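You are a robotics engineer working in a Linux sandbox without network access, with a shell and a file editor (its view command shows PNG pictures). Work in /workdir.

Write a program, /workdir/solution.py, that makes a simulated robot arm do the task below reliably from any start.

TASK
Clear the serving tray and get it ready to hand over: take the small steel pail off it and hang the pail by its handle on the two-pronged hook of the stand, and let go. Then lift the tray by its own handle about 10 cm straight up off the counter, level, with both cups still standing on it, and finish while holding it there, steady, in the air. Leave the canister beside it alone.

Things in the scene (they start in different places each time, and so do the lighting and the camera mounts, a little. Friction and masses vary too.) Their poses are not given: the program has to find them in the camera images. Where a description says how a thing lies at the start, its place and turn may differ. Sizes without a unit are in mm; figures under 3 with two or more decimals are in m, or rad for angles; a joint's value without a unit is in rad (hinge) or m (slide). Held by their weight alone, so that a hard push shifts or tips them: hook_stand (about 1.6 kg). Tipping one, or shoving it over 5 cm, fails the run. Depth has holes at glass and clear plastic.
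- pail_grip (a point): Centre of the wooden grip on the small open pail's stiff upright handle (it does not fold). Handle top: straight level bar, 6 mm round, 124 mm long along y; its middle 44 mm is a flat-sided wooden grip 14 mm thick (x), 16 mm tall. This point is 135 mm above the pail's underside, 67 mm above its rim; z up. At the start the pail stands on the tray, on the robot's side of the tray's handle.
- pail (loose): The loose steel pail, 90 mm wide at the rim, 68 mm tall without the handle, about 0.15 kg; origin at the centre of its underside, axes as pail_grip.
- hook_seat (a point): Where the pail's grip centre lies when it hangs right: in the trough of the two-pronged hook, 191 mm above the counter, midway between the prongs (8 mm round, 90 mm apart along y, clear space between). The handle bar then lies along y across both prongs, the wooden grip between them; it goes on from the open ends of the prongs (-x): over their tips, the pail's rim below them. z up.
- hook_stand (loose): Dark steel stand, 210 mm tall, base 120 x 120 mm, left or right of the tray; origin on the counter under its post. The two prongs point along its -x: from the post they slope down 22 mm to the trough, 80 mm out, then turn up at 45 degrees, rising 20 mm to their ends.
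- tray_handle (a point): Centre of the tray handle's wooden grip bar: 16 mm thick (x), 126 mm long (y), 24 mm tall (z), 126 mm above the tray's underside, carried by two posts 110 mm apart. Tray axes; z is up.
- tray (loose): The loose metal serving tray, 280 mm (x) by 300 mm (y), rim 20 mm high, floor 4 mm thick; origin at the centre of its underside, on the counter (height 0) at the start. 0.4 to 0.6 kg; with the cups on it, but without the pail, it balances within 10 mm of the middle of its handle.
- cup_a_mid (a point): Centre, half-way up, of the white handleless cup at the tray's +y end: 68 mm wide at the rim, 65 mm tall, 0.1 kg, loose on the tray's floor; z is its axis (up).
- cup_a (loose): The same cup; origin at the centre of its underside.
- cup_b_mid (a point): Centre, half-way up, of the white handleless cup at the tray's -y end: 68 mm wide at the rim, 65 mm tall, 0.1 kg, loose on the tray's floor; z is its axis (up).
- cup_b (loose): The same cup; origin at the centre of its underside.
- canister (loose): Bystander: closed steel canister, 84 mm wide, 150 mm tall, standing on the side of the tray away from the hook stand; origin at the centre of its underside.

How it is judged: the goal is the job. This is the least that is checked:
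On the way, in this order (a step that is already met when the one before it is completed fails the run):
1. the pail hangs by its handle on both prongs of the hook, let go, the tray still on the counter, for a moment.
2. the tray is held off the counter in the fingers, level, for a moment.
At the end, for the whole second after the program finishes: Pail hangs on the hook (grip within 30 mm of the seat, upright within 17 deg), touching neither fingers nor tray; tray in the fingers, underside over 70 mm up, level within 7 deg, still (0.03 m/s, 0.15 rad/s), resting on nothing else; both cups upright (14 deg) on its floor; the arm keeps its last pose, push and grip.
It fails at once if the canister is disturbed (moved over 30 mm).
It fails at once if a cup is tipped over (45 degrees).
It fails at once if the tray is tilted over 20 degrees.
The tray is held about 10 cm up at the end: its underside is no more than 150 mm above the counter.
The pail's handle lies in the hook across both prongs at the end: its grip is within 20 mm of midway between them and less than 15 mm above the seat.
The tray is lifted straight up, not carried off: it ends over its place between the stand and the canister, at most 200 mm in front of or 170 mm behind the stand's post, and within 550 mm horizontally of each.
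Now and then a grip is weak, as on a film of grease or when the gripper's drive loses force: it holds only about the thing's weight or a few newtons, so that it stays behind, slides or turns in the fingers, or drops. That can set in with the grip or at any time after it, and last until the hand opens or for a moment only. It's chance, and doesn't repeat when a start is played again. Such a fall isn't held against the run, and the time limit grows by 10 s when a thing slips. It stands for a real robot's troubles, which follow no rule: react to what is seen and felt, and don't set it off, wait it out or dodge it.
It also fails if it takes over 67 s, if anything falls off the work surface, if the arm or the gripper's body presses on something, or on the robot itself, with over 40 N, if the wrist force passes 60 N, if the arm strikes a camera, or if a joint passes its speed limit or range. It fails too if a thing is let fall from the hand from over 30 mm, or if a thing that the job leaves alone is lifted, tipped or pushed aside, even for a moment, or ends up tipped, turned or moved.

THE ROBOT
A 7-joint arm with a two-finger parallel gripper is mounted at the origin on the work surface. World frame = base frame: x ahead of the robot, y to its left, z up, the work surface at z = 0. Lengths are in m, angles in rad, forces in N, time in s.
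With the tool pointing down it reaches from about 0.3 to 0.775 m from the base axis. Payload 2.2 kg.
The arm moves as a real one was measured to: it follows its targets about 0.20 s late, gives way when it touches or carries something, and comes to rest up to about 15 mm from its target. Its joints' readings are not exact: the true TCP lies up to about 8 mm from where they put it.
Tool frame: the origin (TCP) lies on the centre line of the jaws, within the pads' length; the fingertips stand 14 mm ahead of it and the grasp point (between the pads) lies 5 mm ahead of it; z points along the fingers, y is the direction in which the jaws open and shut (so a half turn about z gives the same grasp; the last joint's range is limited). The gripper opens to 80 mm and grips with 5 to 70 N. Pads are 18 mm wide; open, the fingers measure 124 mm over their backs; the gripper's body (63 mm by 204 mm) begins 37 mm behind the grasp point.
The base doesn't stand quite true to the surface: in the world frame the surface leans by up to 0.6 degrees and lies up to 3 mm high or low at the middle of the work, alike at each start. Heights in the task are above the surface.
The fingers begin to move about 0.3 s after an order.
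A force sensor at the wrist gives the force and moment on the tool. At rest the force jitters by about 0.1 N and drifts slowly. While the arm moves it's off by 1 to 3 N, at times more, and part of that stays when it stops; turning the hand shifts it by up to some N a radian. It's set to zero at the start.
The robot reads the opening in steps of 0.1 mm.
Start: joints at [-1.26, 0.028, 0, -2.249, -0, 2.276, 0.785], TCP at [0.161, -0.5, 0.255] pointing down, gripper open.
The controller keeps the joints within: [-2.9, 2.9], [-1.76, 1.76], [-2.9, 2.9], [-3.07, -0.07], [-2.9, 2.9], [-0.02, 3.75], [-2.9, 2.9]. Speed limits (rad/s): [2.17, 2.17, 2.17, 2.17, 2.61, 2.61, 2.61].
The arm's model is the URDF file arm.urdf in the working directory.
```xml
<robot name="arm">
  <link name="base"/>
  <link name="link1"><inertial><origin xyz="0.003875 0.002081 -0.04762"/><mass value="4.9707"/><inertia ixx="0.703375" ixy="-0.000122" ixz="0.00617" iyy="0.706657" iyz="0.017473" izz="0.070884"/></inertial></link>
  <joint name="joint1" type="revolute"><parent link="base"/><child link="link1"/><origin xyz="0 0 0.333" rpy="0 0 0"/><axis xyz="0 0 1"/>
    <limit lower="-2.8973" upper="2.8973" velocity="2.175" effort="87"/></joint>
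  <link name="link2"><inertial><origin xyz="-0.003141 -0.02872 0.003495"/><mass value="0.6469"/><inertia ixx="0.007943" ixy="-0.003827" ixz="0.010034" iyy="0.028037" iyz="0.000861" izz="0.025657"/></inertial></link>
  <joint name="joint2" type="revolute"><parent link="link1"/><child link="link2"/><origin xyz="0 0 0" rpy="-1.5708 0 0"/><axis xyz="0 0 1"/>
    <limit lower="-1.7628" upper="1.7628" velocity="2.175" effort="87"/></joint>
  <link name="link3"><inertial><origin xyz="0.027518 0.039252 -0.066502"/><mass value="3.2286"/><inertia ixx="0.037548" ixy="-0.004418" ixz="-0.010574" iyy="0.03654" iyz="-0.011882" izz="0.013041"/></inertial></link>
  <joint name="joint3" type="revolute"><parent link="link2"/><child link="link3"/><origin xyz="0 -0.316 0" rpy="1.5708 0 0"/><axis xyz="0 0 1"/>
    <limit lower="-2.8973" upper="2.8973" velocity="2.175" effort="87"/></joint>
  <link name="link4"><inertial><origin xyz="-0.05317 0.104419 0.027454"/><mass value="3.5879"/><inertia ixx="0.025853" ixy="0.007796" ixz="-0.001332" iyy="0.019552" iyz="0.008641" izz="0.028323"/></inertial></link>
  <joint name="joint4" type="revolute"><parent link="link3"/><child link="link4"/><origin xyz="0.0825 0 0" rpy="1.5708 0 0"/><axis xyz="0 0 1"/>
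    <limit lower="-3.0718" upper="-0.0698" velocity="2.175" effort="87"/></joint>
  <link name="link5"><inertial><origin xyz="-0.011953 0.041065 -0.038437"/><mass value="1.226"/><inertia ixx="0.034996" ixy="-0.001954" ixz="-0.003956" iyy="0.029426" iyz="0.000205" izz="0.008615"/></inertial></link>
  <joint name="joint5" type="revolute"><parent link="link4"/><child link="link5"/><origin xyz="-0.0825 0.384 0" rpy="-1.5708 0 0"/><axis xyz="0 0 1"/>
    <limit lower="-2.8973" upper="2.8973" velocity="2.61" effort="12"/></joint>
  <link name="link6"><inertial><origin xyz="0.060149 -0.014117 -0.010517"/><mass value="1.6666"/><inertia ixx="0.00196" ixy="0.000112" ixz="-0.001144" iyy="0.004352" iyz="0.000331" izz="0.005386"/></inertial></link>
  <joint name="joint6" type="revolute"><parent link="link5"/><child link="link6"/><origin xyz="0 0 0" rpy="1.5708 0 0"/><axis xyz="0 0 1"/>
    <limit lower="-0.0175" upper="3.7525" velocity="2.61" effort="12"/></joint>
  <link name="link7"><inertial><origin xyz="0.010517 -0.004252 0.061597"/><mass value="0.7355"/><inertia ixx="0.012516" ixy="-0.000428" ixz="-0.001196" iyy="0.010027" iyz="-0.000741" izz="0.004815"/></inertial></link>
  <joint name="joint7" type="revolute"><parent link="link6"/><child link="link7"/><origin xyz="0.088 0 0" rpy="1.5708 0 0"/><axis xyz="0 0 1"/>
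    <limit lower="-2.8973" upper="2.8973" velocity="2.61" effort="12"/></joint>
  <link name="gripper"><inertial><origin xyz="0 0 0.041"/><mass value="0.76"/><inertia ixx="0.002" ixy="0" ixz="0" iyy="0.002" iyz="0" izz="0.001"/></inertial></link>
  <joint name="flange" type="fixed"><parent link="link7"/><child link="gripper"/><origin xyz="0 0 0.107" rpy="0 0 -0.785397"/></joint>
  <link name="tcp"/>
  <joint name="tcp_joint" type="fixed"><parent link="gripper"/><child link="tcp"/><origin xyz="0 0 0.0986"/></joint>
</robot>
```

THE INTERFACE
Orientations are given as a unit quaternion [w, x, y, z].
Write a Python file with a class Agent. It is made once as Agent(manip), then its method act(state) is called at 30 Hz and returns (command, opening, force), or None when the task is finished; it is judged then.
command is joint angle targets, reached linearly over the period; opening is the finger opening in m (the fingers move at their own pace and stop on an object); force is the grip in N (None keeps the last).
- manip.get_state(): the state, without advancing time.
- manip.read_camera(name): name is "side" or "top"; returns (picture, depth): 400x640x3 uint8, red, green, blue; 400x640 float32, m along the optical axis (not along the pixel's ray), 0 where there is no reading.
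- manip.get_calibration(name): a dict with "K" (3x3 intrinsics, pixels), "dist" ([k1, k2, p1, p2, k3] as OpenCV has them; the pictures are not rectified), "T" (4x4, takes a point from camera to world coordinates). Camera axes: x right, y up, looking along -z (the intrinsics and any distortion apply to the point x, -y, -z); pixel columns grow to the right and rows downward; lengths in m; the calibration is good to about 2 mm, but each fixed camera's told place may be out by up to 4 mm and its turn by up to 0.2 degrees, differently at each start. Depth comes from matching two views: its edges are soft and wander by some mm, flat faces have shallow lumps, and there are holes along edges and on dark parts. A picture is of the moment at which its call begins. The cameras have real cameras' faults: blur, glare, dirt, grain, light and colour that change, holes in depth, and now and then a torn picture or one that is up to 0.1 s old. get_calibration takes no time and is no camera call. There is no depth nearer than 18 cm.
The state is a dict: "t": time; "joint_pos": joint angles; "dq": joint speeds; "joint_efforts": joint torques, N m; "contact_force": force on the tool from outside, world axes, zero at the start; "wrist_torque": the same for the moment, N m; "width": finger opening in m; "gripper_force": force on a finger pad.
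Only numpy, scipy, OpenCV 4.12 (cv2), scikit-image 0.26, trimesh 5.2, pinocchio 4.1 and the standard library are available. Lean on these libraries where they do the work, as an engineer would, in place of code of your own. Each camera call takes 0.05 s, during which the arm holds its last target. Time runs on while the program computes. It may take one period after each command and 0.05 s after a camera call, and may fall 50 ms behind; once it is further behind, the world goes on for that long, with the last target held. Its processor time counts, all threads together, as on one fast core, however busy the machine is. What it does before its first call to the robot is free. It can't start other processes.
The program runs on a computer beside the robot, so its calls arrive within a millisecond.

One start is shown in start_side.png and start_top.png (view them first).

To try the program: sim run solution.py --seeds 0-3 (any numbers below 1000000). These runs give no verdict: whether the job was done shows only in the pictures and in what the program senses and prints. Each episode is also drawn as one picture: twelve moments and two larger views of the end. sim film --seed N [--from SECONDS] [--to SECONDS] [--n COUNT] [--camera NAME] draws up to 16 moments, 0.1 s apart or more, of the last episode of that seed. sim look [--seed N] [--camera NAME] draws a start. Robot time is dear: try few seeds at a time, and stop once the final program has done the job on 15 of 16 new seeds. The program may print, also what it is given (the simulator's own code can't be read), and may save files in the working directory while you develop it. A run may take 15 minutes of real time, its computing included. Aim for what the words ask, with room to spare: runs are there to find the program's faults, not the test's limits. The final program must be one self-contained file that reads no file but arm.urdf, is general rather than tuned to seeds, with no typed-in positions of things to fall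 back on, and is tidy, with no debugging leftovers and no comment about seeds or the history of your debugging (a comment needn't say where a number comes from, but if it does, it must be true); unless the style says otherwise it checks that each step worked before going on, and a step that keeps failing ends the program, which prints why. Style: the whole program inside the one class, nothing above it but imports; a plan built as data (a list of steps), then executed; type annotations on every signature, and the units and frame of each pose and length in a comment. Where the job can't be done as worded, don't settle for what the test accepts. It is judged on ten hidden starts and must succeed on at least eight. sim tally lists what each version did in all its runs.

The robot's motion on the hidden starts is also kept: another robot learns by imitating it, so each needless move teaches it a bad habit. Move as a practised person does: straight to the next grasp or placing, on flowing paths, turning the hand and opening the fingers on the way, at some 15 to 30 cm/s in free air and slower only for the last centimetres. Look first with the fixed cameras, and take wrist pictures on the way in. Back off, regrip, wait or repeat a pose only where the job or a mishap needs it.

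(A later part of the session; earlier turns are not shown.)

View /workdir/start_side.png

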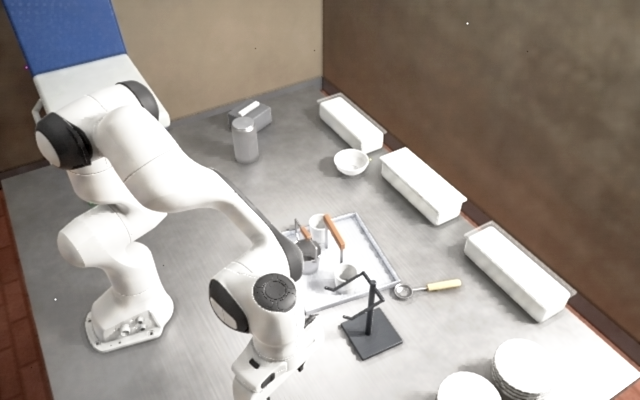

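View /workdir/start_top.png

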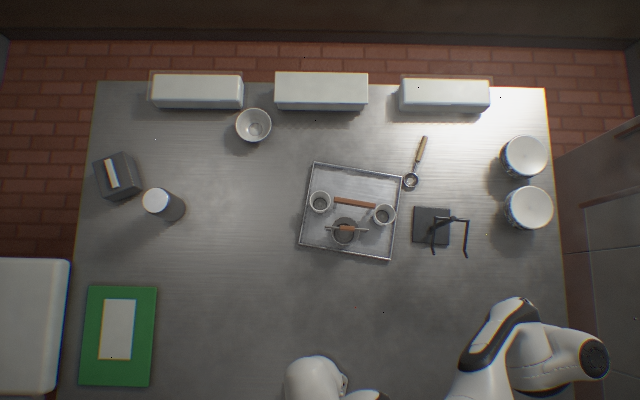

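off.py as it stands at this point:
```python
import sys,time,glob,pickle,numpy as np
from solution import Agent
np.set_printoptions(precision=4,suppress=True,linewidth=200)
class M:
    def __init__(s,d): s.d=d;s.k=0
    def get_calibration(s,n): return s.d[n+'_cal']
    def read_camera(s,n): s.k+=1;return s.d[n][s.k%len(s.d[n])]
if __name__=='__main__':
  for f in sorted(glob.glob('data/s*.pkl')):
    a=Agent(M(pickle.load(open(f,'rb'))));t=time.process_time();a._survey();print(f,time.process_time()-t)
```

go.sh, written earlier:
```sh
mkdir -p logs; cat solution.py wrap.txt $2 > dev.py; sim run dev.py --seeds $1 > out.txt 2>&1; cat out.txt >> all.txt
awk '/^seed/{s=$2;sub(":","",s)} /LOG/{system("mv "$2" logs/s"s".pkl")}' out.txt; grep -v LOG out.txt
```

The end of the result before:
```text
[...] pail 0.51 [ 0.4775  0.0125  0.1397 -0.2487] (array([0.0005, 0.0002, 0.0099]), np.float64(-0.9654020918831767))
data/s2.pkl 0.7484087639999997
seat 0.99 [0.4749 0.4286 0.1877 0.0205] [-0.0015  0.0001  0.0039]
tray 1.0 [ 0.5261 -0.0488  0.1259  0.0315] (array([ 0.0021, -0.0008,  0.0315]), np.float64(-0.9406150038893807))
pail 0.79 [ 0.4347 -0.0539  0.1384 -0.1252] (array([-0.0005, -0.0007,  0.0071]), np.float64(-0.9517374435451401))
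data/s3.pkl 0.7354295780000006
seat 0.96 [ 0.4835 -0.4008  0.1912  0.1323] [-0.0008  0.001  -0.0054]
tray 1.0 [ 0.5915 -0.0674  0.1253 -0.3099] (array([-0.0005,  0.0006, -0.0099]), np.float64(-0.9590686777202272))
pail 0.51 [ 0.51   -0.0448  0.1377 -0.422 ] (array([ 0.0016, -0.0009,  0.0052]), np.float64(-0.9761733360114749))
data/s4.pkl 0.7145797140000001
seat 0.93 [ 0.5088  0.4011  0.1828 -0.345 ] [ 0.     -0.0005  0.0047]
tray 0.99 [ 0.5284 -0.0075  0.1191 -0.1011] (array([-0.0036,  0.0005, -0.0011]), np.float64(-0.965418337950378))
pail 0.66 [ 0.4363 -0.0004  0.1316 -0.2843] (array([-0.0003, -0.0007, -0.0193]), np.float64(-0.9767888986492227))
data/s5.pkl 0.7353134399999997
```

```bash
cd /workdir; time bash go.sh 0-1; ls pics logs; python -c "import matplotlib"
```

```text
seed 0: ran (25.19 s, 0.46 s of it while the program computed)
  peaks (forces smoothed over 0.04 s; joint_speed as a share of its limit): {'wrist_N': 18.55, 'joint_speed': 0.32}
  printed:
    seat 0.96 [0.4892 0.3458 0.1916 0.0651] [-0.0021  0.0001 -0.0037]
    tray 1.0 [ 0.6765  0.0766  0.1285 -0.1756] (array([0.0005, 0.0006, 0.0244]), np.float64(-0.9195845089939565))
    pail 0.65 [ 0.598   0.1013  0.1408 -0.0811] (array([ 0.0024,  0.0026, -0.0498]), np.float64(-0.9521751327836004))
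    at_pail 5.76 [ 0.0006 -0.0004 -0.0004  0.0081 -0.001   0.0011] [ -3.8255 -10.1401  -0.1081] 0.04503
    closed 6.96 [-0.0007 -0.0004  0.0008  0.0033 -0.0021  0.0005] [-3.9745 -9.702  -0.314 ] 0.013794
    prehook 10.82 [ 0.0019  0.0005 -0.0014  0.0035 -0.0017 -0.0057] [ -3.3099 -10.3634  -1.4927] 0.013794
    seat 14.09 [ 0.0015  0.0017  0.005   0.     -0.0061  0.0042] [ -8.2337 -11.9625  13.8459] 0.013794
    touch 14.62 [ 0.002   0.0017  0.0092  0.     -0.0088  0.0059] [ -8.1814 -11.9416  16.9971] 0.013794
    at_tray 19.49 [ 0.0007  0.0002 -0.0004  0.0019 -0.0015  0.0009] [-4.2367 -9.6622 -0.1953] 0.04503
    closed2 20.69 [-0.0003 -0.0001  0.0004  0.0002 -0.0028 -0.0003] [-4.607  -9.4608 -0.0704] 0.015618000000000002
    end 23.69 [-0.0062 -0.0012 -0.0028 -0.0005 -0.0005 -0.0012] [-4.3922 -9.5017 -7.5136] 0.015618000000000002
seed 1: ran (23.72 s, 0.58 s of it while the program computed)
  peaks (forces smoothed over 0.04 s; joint_speed as a share of its limit): {'wrist_N': 8.6, 'joint_speed': 0.31}
  printed:
    seat 0.98 [ 0.5528 -0.2862  0.1883  0.0135] [0.0022 0.0001 0.031 ]
    tray 1.0 [0.5743 0.0515 0.1235 0.1202] (array([-0.0017, -0.0005,  0.0202]), np.float64(-0.9666119480496874))
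    pail 0.52 [0.4864 0.0392 0.136  0.0938] (array([-0.0002,  0.0016, -0.0064]), np.float64(-0.9825630402271923))
    at_pail 5.54 [ 0.0006  0.0001 -0.0007  0.0002 -0.0013 -0.0002] [-0.2814 -0.2556  0.2555] 0.04503
    closed 6.74 [-0.0002 -0.      0.0005 -0.0001 -0.0029 -0.0003] [-0.613  -0.2821 -0.0222] 0.013794
    prehook 10.68 [ 0.0013 -0.0007 -0.0005 -0.0005  0.001   0.0014] [-0.8182 -0.5065 -1.4982] 0.013794
    seat 12.64 [-0.0006  0.0007  0.0001 -0.0017  0.0112  0.0118] [-0.8268 -0.4428 -1.1931] 0.013794
    touch 13.51 [ 0.0035 -0.0015  0.0085 -0.002  -0.0004  0.001 ] [-2.1705  0.4029  2.2281] 0.013794
    at_tray 17.94 [-0.0005  0.0004  0.0005 -0.005  -0.0024  0.0002] [-0.3412 -0.0737  0.0717] 0.04503
    closed2 19.14 [ 0.0015  0.0005 -0.0005 -0.0043 -0.0038  0.0001] [-0.8547 -0.3148  0.1285] 0.015618000000000002
    end 22.14 [ 0.0002  0.0003 -0.0035 -0.0045  0.0009  0.0003] [-0.4116 -0.3668 -7.4876] 0.015618000000000002
seed 0 drawn, picture: /workdir/pics/film_8_0.png
seed 1 drawn, picture: /workdir/pics/film_8_1.png
2 run
logs:
s0.pkl
s1.pkl

pics:
all_side.png
all_top.png
film_8_0.png
film_8_1.png
z1.png
z2.png

real	0m25.561s
user	0m0.050s
sys	0m0.014s
Traceback (most recent call last):
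  File "<string>", line 1, in <module>
    import matplotlib
ModuleNotFoundError: No module named 'matplotlib'
```

View /workdir/pics/film_8_0.png

```bash
cd /workdir; cat > tr.py <<'E'
import pickle,sys,numpy as np
np.set_printoptions(precision=1,suppress=True,linewidth=200,floatmode='fixed',sign=' ')
d=pickle.load(open(f'logs/s{sys.argv[1]}.pkl','rb'));a,b,k=float(sys.argv[2]),float(sys.argv[3]),int(sys.argv[4])
for l in [l for l in d['log'] if a<=l['t']<=b][::k]:
    print('%.2f'%l['t'],l['goal'][:3]*1e3,'e',(l['hand']-l['goal'])[:3]*1e3,'F',l['contact_force'],'w%.1f g%.1f'%(l['width']*1e3,l['gripper_force']),*(['b',(l['cmd']-l['joint_pos'])*1e3] if len(sys.argv)>5 else ['M',l['wrist_torque']*100]))
E
python tr.py 1 0 23 6 b
cat > mk.py <<'E'
from off import *
import cv2
rows=[]
for s in sys.argv[1:]:
    d=pickle.load(open(f'logs/s{s}.pkl','rb'));a=Agent(M(d))
    for n in('top','side'):
        r=[]
        for k,m in d['marks'].items():
            I=np.mean([f[0] for f in m[n]],0);uv=a._project(a.cameras[n],a._place(np.vstack([a.bar_wire,a.rim_wire]) if k in('at_pail','prehook') else a.bar_wire,m['hand']))
            o=(uv.mean(0)-45).astype(int);c=I[o[1]:o[1]+90,o[0]:o[0]+90,::-1];c=cv2.resize(np.clip(c*120/c.mean(),0,255).astype(np.uint8),None,fx=5,fy=5,interpolation=2)
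            for q in((uv[::3]-o+.5)*5).astype(int):cv2.circle(c,tuple(q),1,(0,255,0),-1)
            r.append(c)
        rows.append(np.hstack(r))
cv2.imwrite('pics/z1.png',np.vstack(rows))
E
python mk.py 0 1
```

View /workdir/pics/z1.png

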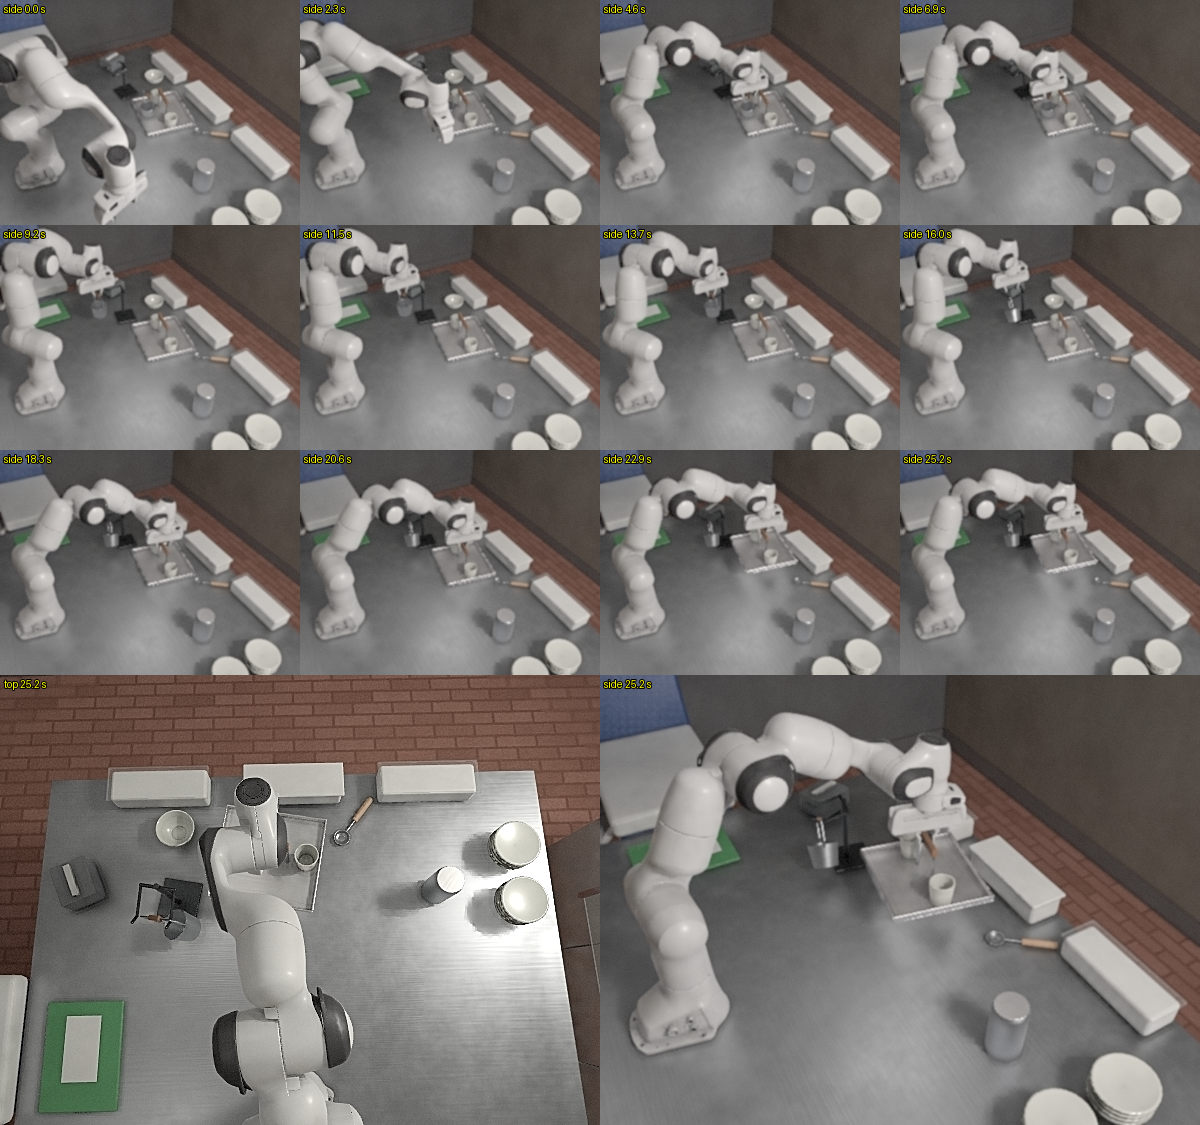

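```text
0.07 [ 160.4 -499.3  248.9] e [-0.0 -0.0 -0.0] F [ 0.1 -0.0 -0.1] w80.5 g0.0 b [ 0.1 -0.1  0.0 -0.1 -0.0  0.0  0.1]
0.91 [ 166.1 -489.9  249.1] e [-5.8 -9.2 -0.4] F [ 0.0  0.2 -0.1] w80.5 g0.0 b [ 10.2 -20.1   5.9 -24.3  -0.0   4.8  20.0]
1.11 [ 189.4 -451.4  249.6] e [-26.2 -42.8  -4.3] F [-1.4 -0.9 -0.3] w74.3 g0.0 b [  56.6  -99.3   23.3 -110.2    2.8   20.7  101.3]
1.31 [ 218.4 -403.5  250.2] e [-31.6 -61.3  -9.0] F [-1.0 -0.5  0.8] w54.8 g0.0 b [  96.0 -157.2   22.5 -159.1   10.7   32.6  147.6]
1.51 [ 247.4 -355.6  250.8] e [-25.2 -59.9  -7.1] F [ 0.2  0.1  0.1] w45.3 g0.0 b [ 110.1 -158.8   11.0 -152.9   21.8   32.8  152.2]
1.71 [ 276.4 -307.7  251.4] e [-25.3 -55.3  -4.1] F [-0.6 -0.4 -0.7] w45.0 g0.0 b [ 123.4 -133.6    5.6 -123.6   28.3   28.4  159.0]
1.91 [ 305.4 -259.8  252.1] e [-29.1 -52.9  -3.0] F [ 0.5  0.6  0.7] w45.0 g0.0 b [ 139.2 -100.6    4.3  -87.5   27.6   23.1  172.6]
2.11 [ 334.4 -211.9  252.7] e [-32.1 -51.7  -2.5] F [-0.8  0.4 -0.4] w45.0 g0.0 b [150.9 -63.9   2.4 -51.1  23.9  19.8 184.0]
2.31 [ 363.4 -164.0  253.3] e [-34.1 -51.4  -1.7] F [ 0.7 -0.0  0.8] w45.0 g0.0 b [156.7 -24.4  -0.9 -15.5  18.4  18.9 190.3]
2.51 [ 392.4 -116.1  254.0] e [-36.3 -51.4  -1.1] F [-0.3  0.8  0.7] w45.0 g0.0 b [157.1  17.3  -5.0  22.4  12.0  16.1 191.2]
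2.71 [421.4 -68.2 254.6] e [-42.2 -50.3   0.2] F [-0.4 -1.5  0.4] w45.0 g0.0 b [152.8  74.8 -10.7  76.8   3.6   7.6 187.3]
2.91 [450.4 -20.3 255.2] e [-44.9 -49.9   3.5] F [-1.0 -0.7 -0.1] w45.0 g0.0 b [147.9 122.8 -20.7 120.5  -8.7   0.7 179.5]
3.11 [ 476.5   22.8  251.8] e [-41.4 -44.5   9.0] F [-0.1 -1.1 -0.2] w45.0 g0.0 b [139.3 146.9 -38.4 137.8 -23.5   0.3 157.8]
3.31 [ 486.1   38.7  225.3] e [-23.3 -16.4  31.8] F [-0.5  1.3  0.5] w45.0 g0.0 b [ 94.5 141.9 -58.3  71.2 -35.6  61.5  85.8]
3.51 [ 486.4   39.2  186.6] e [-7.6  1.8 45.6] F [-1.1  0.6  0.9] w45.0 g0.0 b [ 46.6 130.1 -49.6  14.7 -32.7 111.3  33.9]
3.71 [ 486.4   39.2  159.8] e [-1.0 -1.0 31.9] F [-0.4 -0.5 -0.7] w45.0 g0.0 b [ 30.8  92.0 -28.5   5.6 -27.9  93.5  29.8]
3.91 [ 486.4   39.2  145.2] e [ 1.7 -3.2 13.6] F [-1.5 -0.4 -1.0] w45.0 g0.0 b [ 25.8  43.7 -18.2   0.9 -25.7  59.4  31.3]
4.11 [ 486.4   39.2  136.9] e [ 2.8 -2.0  5.5] F [-0.3 -0.1 -0.5] w45.0 g0.0 b [ 21.4  19.1 -15.2  -3.0 -25.5  40.9  32.1]
4.31 [ 486.4   39.2  136.0] e [ 3.5 -1.0 -0.4] F [-0.3 -0.4 -0.3] w45.0 g0.0 b [ 19.0  -0.6 -14.1  -7.1 -25.7  24.9  32.1]
4.51 [ 486.4   39.2  136.0] e [ 3.9 -0.7 -1.3] F [-0.7 -0.3  0.0] w45.0 g0.0 b [ 18.8 -10.6 -13.3 -15.1 -27.2  23.8  33.5]
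4.71 [ 486.4   39.2  136.0] e [ 3.6 -0.2 -1.8] F [-0.5 -0.7 -0.1] w45.0 g0.0 b [ 18.3 -17.3 -13.2 -20.6 -25.9  22.6  32.9]
4.91 [ 486.4   39.2  136.0] e [ 2.6  0.2 -2.8] F [-0.6 -0.3 -0.0] w45.0 g0.0 b [ 17.4 -23.9 -13.1 -22.7 -24.3  19.0  31.6]
5.11 [ 486.4   39.2  136.0] e [ 1.8  0.2 -3.4] F [-0.4 -0.4  0.0] w45.0 g0.0 b [ 16.9 -30.4 -13.0 -24.5 -23.3  15.6  31.0]
5.31 [ 486.4   39.2  136.0] e [ 1.3  0.2 -2.6] F [-0.7 -0.2  0.1] w45.0 g0.0 b [ 16.8 -32.7 -12.9 -25.1 -23.1  13.9  30.9]
5.51 [ 486.4   39.2  136.0] e [ 0.7  0.1 -0.9] F [-0.5 -0.4  0.1] w45.0 g0.0 b [ 16.7 -29.8 -12.9 -23.1 -22.9  12.4  30.8]
5.91 [ 486.4   39.2  136.0] e [-0.2  0.0  0.4] F [-0.7 -0.3 -0.1] w45.0 g0.0 b [ 16.7 -24.2 -12.9 -19.2 -22.9  12.4  30.7]
6.11 [ 486.4   39.2  136.0] e [-0.2  0.0  0.3] F [-0.7 -0.3  0.1] w41.6 g0.0 b [ 16.7 -24.2 -12.8 -19.0 -22.9  12.4  30.7]
6.31 [ 486.4   39.2  136.0] e [-0.2  0.0  0.4] F [-0.1 -0.3  0.5] w22.7 g0.2 b [ 16.7 -24.1 -12.8 -19.0 -22.9  12.3  30.7]
6.51 [ 486.4   39.2  136.0] e [-0.2 -0.0  0.5] F [-0.6 -0.3  0.1] w13.8 g39.5 b [ 16.6 -23.7 -12.8 -18.9 -22.8  12.2  30.5]
6.71 [ 486.4   39.2  136.0] e [-0.2 -0.0  0.5] F [-0.7 -0.2  0.0] w13.8 g39.5 b [ 16.6 -23.7 -12.8 -18.9 -22.8  12.2  30.5]
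6.91 [ 486.4   39.2  138.5] e [-0.2 -0.0 -2.0] F [-0.7 -0.3  0.0] w13.8 g39.5 b [ 16.6 -29.2 -12.7 -18.0 -22.7   5.2  30.4]
7.11 [ 486.4   39.2  155.2] e [ -0.0  -0.0 -18.3] F [-0.8  0.1 -1.7] w13.8 g39.5 b [ 16.5 -68.1 -12.6 -13.9 -22.6 -39.3  30.3]
7.31 [ 486.4   39.0  189.3] e [  1.1   0.2 -43.0] F [-0.9 -0.8 -2.3] w13.8 g39.5 b [  16.3 -124.0  -12.7    1.5  -22.5 -119.3   29.9]
7.51 [ 485.4   25.6  219.6] e [  0.7  13.3 -43.3] F [-0.8 -1.0 -1.5] w13.8 g39.5 b [  -1.1 -121.3  -22.4   12.5  -22.9 -128.5    5.8]
7.71 [482.0 -21.4 226.1] e [  2.7  50.9 -12.1] F [-0.3  0.9 -0.3] w13.8 g39.5 b [-70.6 -59.0 -33.4  -3.1 -21.2 -58.7 -80.5]
7.91 [478.0 -77.2 226.1] e [  4.0  65.0   3.8] F [-1.0  0.2  0.2] w13.8 g39.5 b [-120.0  -10.7  -17.6    5.3  -14.1  -24.4 -131.0]
8.11 [ 473.9 -133.1  226.2] e [  1.6  58.9   3.8] F [-0.6 -0.3 -1.1] w13.8 g39.5 b [-125.2   16.5    2.9   35.4  -10.2  -26.9 -127.0]
8.31 [ 469.9 -188.9  226.2] e [-4.6 58.7  3.2] F [-2.0  0.5 -1.0] w13.8 g39.5 b [-123.1   54.5   11.9   83.2   -5.2  -39.0 -120.2]
8.51 [ 466.2 -244.3  226.3] e [-6.5 61.0  4.0] F [-0.7 -0.3 -1.7] w13.8 g39.5 b [-124.0   86.1   19.5  122.1    0.8  -50.5 -114.8]
8.71 [ 473.3 -281.6  226.3] e [-16.9  43.7   4.7] F [-1.1 -1.1 -1.9] w13.8 g39.5 b [-98.2 107.0  41.0 150.6   5.0 -60.3 -72.1]
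8.91 [ 492.8 -287.0  226.3] e [-31.2   8.1   4.4] F [-2.7 -2.3 -2.2] w13.8 g39.5 b [-34.2  99.0  52.1 143.4   4.8 -61.1  -4.7]
9.11 [ 497.8 -286.9  226.3] e [-14.3   0.7   2.0] F [-0.6 -1.2 -1.3] w13.8 g39.5 b [-15.6  49.8  31.5  81.7   6.1 -45.9   3.2]
9.31 [ 497.8 -286.9  226.3] e [-0.3  3.8 -1.5] F [-0.2  0.1 -1.8] w13.8 g39.5 b [-22.4  17.1  18.8  45.4  11.5 -37.9   4.8]
9.51 [ 497.8 -286.9  226.3] e [ 1.2  1.1 -1.9] F [-0.8 -0.4 -1.7] w13.8 g39.5 b [-22.2   6.5  17.9  33.7  17.3 -33.1   7.9]
9.71 [ 497.8 -286.9  226.3] e [ 0.2 -2.3 -0.7] F [-0.7 -0.4 -1.2] w13.8 g39.5 b [-15.8   3.6  17.4  27.6  21.5 -29.0  11.1]
9.91 [ 497.8 -286.9  226.3] e [ 0.3 -2.4 -0.5] F [-1.0 -0.5 -1.5] w13.8 g39.5 b [-12.4   1.0  16.2  23.8  19.7 -27.3  14.4]
10.11 [ 497.8 -286.9  226.3] e [ 1.0 -1.2 -0.5] F [-0.9 -0.4 -1.3] w13.8 g39.5 b [-11.4  -1.7  14.3  20.6  17.1 -26.0  14.8]
10.31 [ 497.8 -286.9  226.3] e [ 1.3 -0.7 -0.5] F [-0.8 -0.5 -1.5] w13.8 g39.5 b [-10.6  -4.3  12.8  17.4  15.9 -24.6  13.5]
10.51 [ 497.8 -286.9  226.3] e [ 1.3 -0.7 -0.5] F [-0.7 -0.5 -1.4] w13.8 g39.5 b [ -9.7  -7.0  11.9  14.2  15.5 -23.2  12.5]
10.91 [ 497.9 -286.9  226.3] e [ 1.2 -0.7 -0.5] F [-0.7 -0.5 -1.5] w13.8 g39.5 b [ -8.9  -8.9  11.3  11.9  15.3 -22.2  12.1]
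11.11 [ 503.6 -286.8  226.3] e [-4.5 -0.8 -0.5] F [-0.7 -0.5 -1.4] w13.8 g39.5 b [ -4.9   3.4  12.4  29.5  14.8 -27.3  17.3]
11.31 [ 521.1 -286.6  226.3] e [-20.3  -0.0   0.5] F [-1.5 -0.1 -1.5] w13.8 g39.5 b [  8.3  44.5  11.8  86.5  13.7 -45.2  29.6]
11.51 [ 540.8 -286.3  226.1] e [-28.0   1.2   4.4] F [-1.0 -1.0 -1.9] w13.8 g39.5 b [ 22.1  77.5   2.5 124.6  12.8 -56.0  33.8]
11.71 [ 553.2 -286.1  220.8] e [-21.0   2.4  10.0] F [-0.9 -1.1 -1.5] w13.8 g39.5 b [ 19.9  77.1  -2.9 107.9  12.7 -42.1  26.9]
11.91 [ 554.8 -286.1  207.9] e [-6.6  3.0 16.3] F [-0.6 -0.2 -0.4] w13.8 g39.5 b [ 12.0  55.1  -7.2  55.5  13.1 -10.5  15.7]
12.11 [ 554.8 -286.1  195.6] e [-3.0  2.9 14.3] F [-0.6 -0.5 -2.3] w13.8 g39.5 b [ 12.5  38.5 -10.8  30.3  13.2  16.5  13.0]
12.31 [ 554.8 -286.1  191.4] e [-2.5  2.7  5.2] F [-0.5 -0.5 -1.9] w13.8 g39.5 b [ 15.4  19.9 -14.0  24.9  13.2  16.5  12.7]
12.51 [ 554.8 -286.1  191.3] e [-1.5  1.8 -0.7] F [-1.4 -0.2 -0.4] w13.8 g39.5 b [ 20.1   6.7 -18.7  21.6  13.0  12.5  12.4]
12.71 [ 554.8 -286.1  191.3] e [-0.0  0.3  0.4] F [-1.0 -0.6 -0.9] w13.8 g39.5 b [ 21.9   4.9 -19.6  16.7  12.9  13.2  12.1]
12.91 [ 554.6 -286.1  190.1] e [ 1.2 -0.2  2.0] F [-0.8 -0.4 -1.5] w13.8 g39.5 b [ 18.7   5.5 -16.8  13.3  12.8  13.2  11.8]
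13.11 [ 554.2 -286.1  187.4] e [ 2.1 -0.4  4.8] F [-0.9 -0.2 -1.2] w13.8 g39.5 b [ 17.2   7.7 -15.7   8.1  12.7  19.1  11.3]
13.31 [ 553.8 -286.1  184.4] e [ 2.9 -0.9  6.1] F [-1.5  0.2  0.8] w13.8 g39.5 b [ 16.7   7.4 -15.1   2.4  12.6  23.4  10.8]
13.51 [ 553.5 -286.1  181.9] e [ 3.5 -1.5  8.5] F [-2.2  0.4  2.2] w13.8 g39.5 b [ 16.3   9.7 -14.4  -2.7  12.6  28.8  10.3]
13.71 [ 553.5 -286.1  181.9] e [ 3.5 -1.7  8.4] F [-2.6  0.6  3.3] w13.8 g39.5 b [ 16.0   9.6 -14.0  -2.3  12.5  27.5  10.3]
13.91 [ 553.5 -286.1  181.9] e [ 3.8 -1.8  7.6] F [-0.9 -0.5  0.2] w20.0 g0.1 b [ 15.9   7.9 -13.8  -2.1  12.5  24.4  10.3]
14.11 [ 553.5 -286.1  182.0] e [ 4.0 -1.9  3.9] F [-0.8 -0.5  0.0] w39.4 g0.0 b [ 15.9   1.1 -13.9  -2.7  12.5  19.0  10.2]
14.31 [ 553.4 -286.1  189.8] e [ 4.2 -2.0 -4.3] F [-0.8 -0.3  0.2] w44.9 g0.0 b [ 16.1 -13.3 -14.2  -3.0  12.4   4.1   9.8]
14.51 [ 553.2 -286.1  222.0] e [  4.8  -2.1 -35.3] F [-1.1  0.1 -1.3] w45.0 g0.0 b [ 16.1 -61.3 -14.5  13.7  12.3 -62.8   9.2]
14.71 [ 553.3 -279.1  256.6] e [  6.6 -10.1 -48.4] F [-0.9 -0.2 -0.9] w45.0 g0.0 b [  23.7  -87.9  -11.7   19.7   11.2 -109.2   17.5]
14.91 [ 555.8 -239.0  266.1] e [  4.0 -44.6 -17.4] F [-1.0 -1.8  1.3] w45.0 g0.0 b [ 64.2 -82.8   2.7 -50.8   7.3 -42.1  65.6]
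15.11 [ 559.3 -183.4  263.8] e [  5.5 -66.1   6.1] F [-1.1 -2.5  1.2] w45.0 g0.0 b [  93.6  -76.2   12.0 -104.5    4.5   14.0  100.0]
15.31 [ 562.9 -127.6  261.4] e [  6.2 -59.6   3.8] F [-1.1  0.2 -1.4] w45.0 g0.0 b [ 96.7 -73.3   4.7 -99.8   2.9  33.2 100.5]
15.51 [566.5 -71.8 258.9] e [  3.0 -55.1   1.0] F [-0.1  0.6 -0.1] w45.0 g0.0 b [ 98.5 -61.4  -0.4 -78.3   1.3  40.1  99.7]
15.71 [570.0 -16.0 256.5] e [ -0.7 -56.3   1.6] F [-1.4 -0.6 -0.9] w45.0 g0.0 b [104.5 -38.6  -2.6 -48.3  -0.8  34.7 103.2]
15.91 [ 573.2   33.7  249.9] e [ -3.4 -51.6   6.8] F [-0.3 -0.6 -0.4] w45.0 g0.0 b [101.1  -9.6  -8.3 -22.7  -2.8  36.2  96.0]
16.11 [ 574.3   51.1  221.6] e [ -5.2 -18.9  31.9] F [-1.5 -0.3 -0.3] w45.0 g0.0 b [ 59.1  37.9 -26.2 -28.9  -2.6  84.2  46.5]
16.31 [ 574.3   51.5  182.2] e [-7.1  3.0 51.3] F [-0.3  1.7  0.9] w45.0 g0.0 b [ 25.4  84.0 -34.0 -24.2  -1.4 117.8  11.5]
16.51 [ 574.3   51.5  151.6] e [-6.9 -2.1 40.7] F [-1.5 -1.1 -1.0] w45.0 g0.0 b [ 22.4  80.7 -22.8  -2.4  -0.9  95.1   9.3]
16.71 [ 574.3   51.5  135.5] e [-5.7 -5.3 19.6] F [-0.6 -0.5 -1.0] w45.0 g0.0 b [ 24.1  44.4 -17.4   6.8  -0.6  55.1   8.0]
16.91 [ 574.3   51.5  125.4] e [-4.9 -3.7 10.3] F [-0.1 -0.5 -0.5] w45.0 g0.0 b [ 21.3  26.2 -15.9   9.8  -0.5  35.0   6.8]
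17.11 [ 574.3   51.5  123.5] e [-4.3 -2.3  3.6] F [-0.5 -0.2 -0.2] w45.0 g0.0 b [ 18.9  13.7 -15.1  13.0  -0.5  17.6   5.6]
17.31 [ 574.3   51.5  123.5] e [-4.1 -1.8  1.2] F [-0.4 -0.2 -0.2] w45.0 g0.0 b [ 19.3  13.4 -15.0  20.0  -0.7   9.8   3.3]
17.51 [ 574.3   51.5  123.5] e [-3.6 -1.1  1.6] F [-0.5 -0.3 -0.2] w45.0 g0.0 b [ 19.0  19.3 -14.9  26.6  -1.0   7.4   0.6]
17.71 [ 574.3   51.5  123.5] e [-2.2 -0.1  1.7] F [-0.4  0.0 -0.2] w45.0 g0.0 b [ 17.4  21.7 -14.6  28.2  -1.3   5.8  -2.1]
17.91 [ 574.3   51.5  123.5] e [-0.7  0.4  0.7] F [-0.4 -0.1  0.0] w45.0 g0.0 b [ 16.2  19.3 -14.3  26.0  -1.5   4.1  -4.7]
18.31 [ 574.3   51.5  123.5] e [ 0.6  0.4 -0.6] F [-0.5 -0.4  0.0] w45.0 g0.0 b [ 16.1  13.6 -14.1  20.7  -1.5   4.1  -4.7]
18.51 [ 574.3   51.5  123.5] e [ 0.7  0.4 -0.5] F [-0.6 -0.4  0.1] w41.6 g0.0 b [ 16.1  13.6 -14.1  20.5  -1.5   4.1  -4.7]
18.71 [ 574.3   51.5  123.5] e [ 0.9  0.4 -0.5] F [ 0.4 -0.7 -0.8] w22.7 g0.6 b [ 16.1  13.4 -14.1  20.3  -1.5   3.5  -4.7]
18.91 [ 574.3   51.5  123.5] e [ 1.5  0.5 -0.5] F [-0.9 -0.3 -0.1] w15.6 g69.5 b [ 15.9  12.2 -14.0  18.6  -1.5   3.1  -4.0]
19.11 [ 574.3   51.5  123.5] e [ 1.5  0.5 -0.5] F [-1.1 -0.4  0.0] w15.6 g69.5 b [ 15.9  12.2 -14.0  18.6  -1.5   3.1  -4.0]
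19.31 [ 574.3   51.5  124.8] e [ 1.5  0.5 -1.7] F [-0.8 -0.4  0.1] w15.6 g69.5 b [ 15.8   9.0 -14.0  18.1  -1.6  -0.3  -4.9]
19.51 [ 574.3   51.5  132.1] e [ 1.5  0.5 -9.1] F [-1.5 -0.4 -0.2] w15.6 g69.5 b [ 15.6  -6.9 -13.9  17.8  -1.7 -16.7  -5.8]
19.71 [ 574.3   51.5  147.5] e [  1.7   0.5 -24.3] F [-0.8 -0.5 -5.5] w15.6 g69.6 b [ 15.4 -40.1 -13.8  19.0  -1.8 -52.2  -6.7]
19.91 [ 574.3   51.5  170.5] e [  2.5   0.5 -44.5] F [-0.5 -0.2 -8.6] w15.6 g69.5 b [ 15.2 -87.2 -13.5  18.8  -1.9 -96.1  -7.6]
20.11 [ 574.3   51.5  194.5] e [  4.4   0.7 -49.0] F [-0.8 -0.0 -8.5] w15.6 g69.5 b [  15.0 -107.4  -13.4   14.8   -2.0 -107.4   -8.5]
20.31 [ 574.3   51.5  215.9] e [  5.3   0.8 -38.5] F [-0.4 -0.5 -7.8] w15.6 g69.5 b [ 14.8 -93.9 -13.3  15.1  -2.1 -96.7  -9.5]
20.51 [ 574.3   51.5  223.4] e [  3.3   0.6 -17.6] F [ 0.2 -0.0 -6.3] w15.6 g69.5 b [ 14.6 -57.1 -13.2  13.2  -2.2 -60.3 -10.4]
20.71 [ 574.3   51.5  223.5] e [ 1.0  0.4 -4.3] F [-0.3 -0.4 -6.5] w15.6 g69.5 b [ 14.5 -31.3 -13.2  12.8  -2.2 -34.9 -10.8]
20.91 [ 574.3   51.5  223.5] e [ 0.3  0.3 -3.5] F [-0.7 -0.7 -7.9] w15.6 g69.5 b [ 14.5 -29.3 -13.2  12.8  -2.2 -30.6 -10.8]
21.11 [ 574.3   51.5  223.5] e [ 0.2  0.3 -3.5] F [-0.5 -0.5 -7.4] w15.6 g69.5 b [ 14.5 -29.3 -13.2  12.8  -2.2 -30.0 -10.8]
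21.31 [ 574.3   51.5  223.5] e [ 0.2  0.3 -3.5] F [-0.5 -0.5 -7.4] w15.6 g69.5 b [ 14.5 -29.3 -13.2  12.8  -2.2 -30.0 -10.8]
21.51 [ 574.3   51.5  223.5] e [ 0.2  0.3 -3.5] F [-0.5 -0.5 -7.5] w15.6 g69.5 b [ 14.5 -29.3 -13.2  12.8  -2.2 -30.0 -10.8]
21.71 [ 574.3   51.5  223.5] e [ 0.2  0.3 -3.5] F [-0.5 -0.4 -7.4] w15.6 g69.5 b [ 14.5 -29.3 -13.2  12.8  -2.2 -30.0 -10.8]
21.91 [ 574.3   51.5  223.5] e [ 0.2  0.3 -3.5] F [-0.5 -0.5 -7.5] w15.6 g69.5 b [ 14.5 -29.3 -13.2  12.8  -2.2 -30.0 -10.8]
22.11 [ 574.3   51.5  223.5] e [ 0.2  0.3 -3.5] F [-0.5 -0.4 -7.5] w15.6 g69.5 b [ 14.5 -29.3 -13.2  12.8  -2.2 -30.0 -10.8]
```

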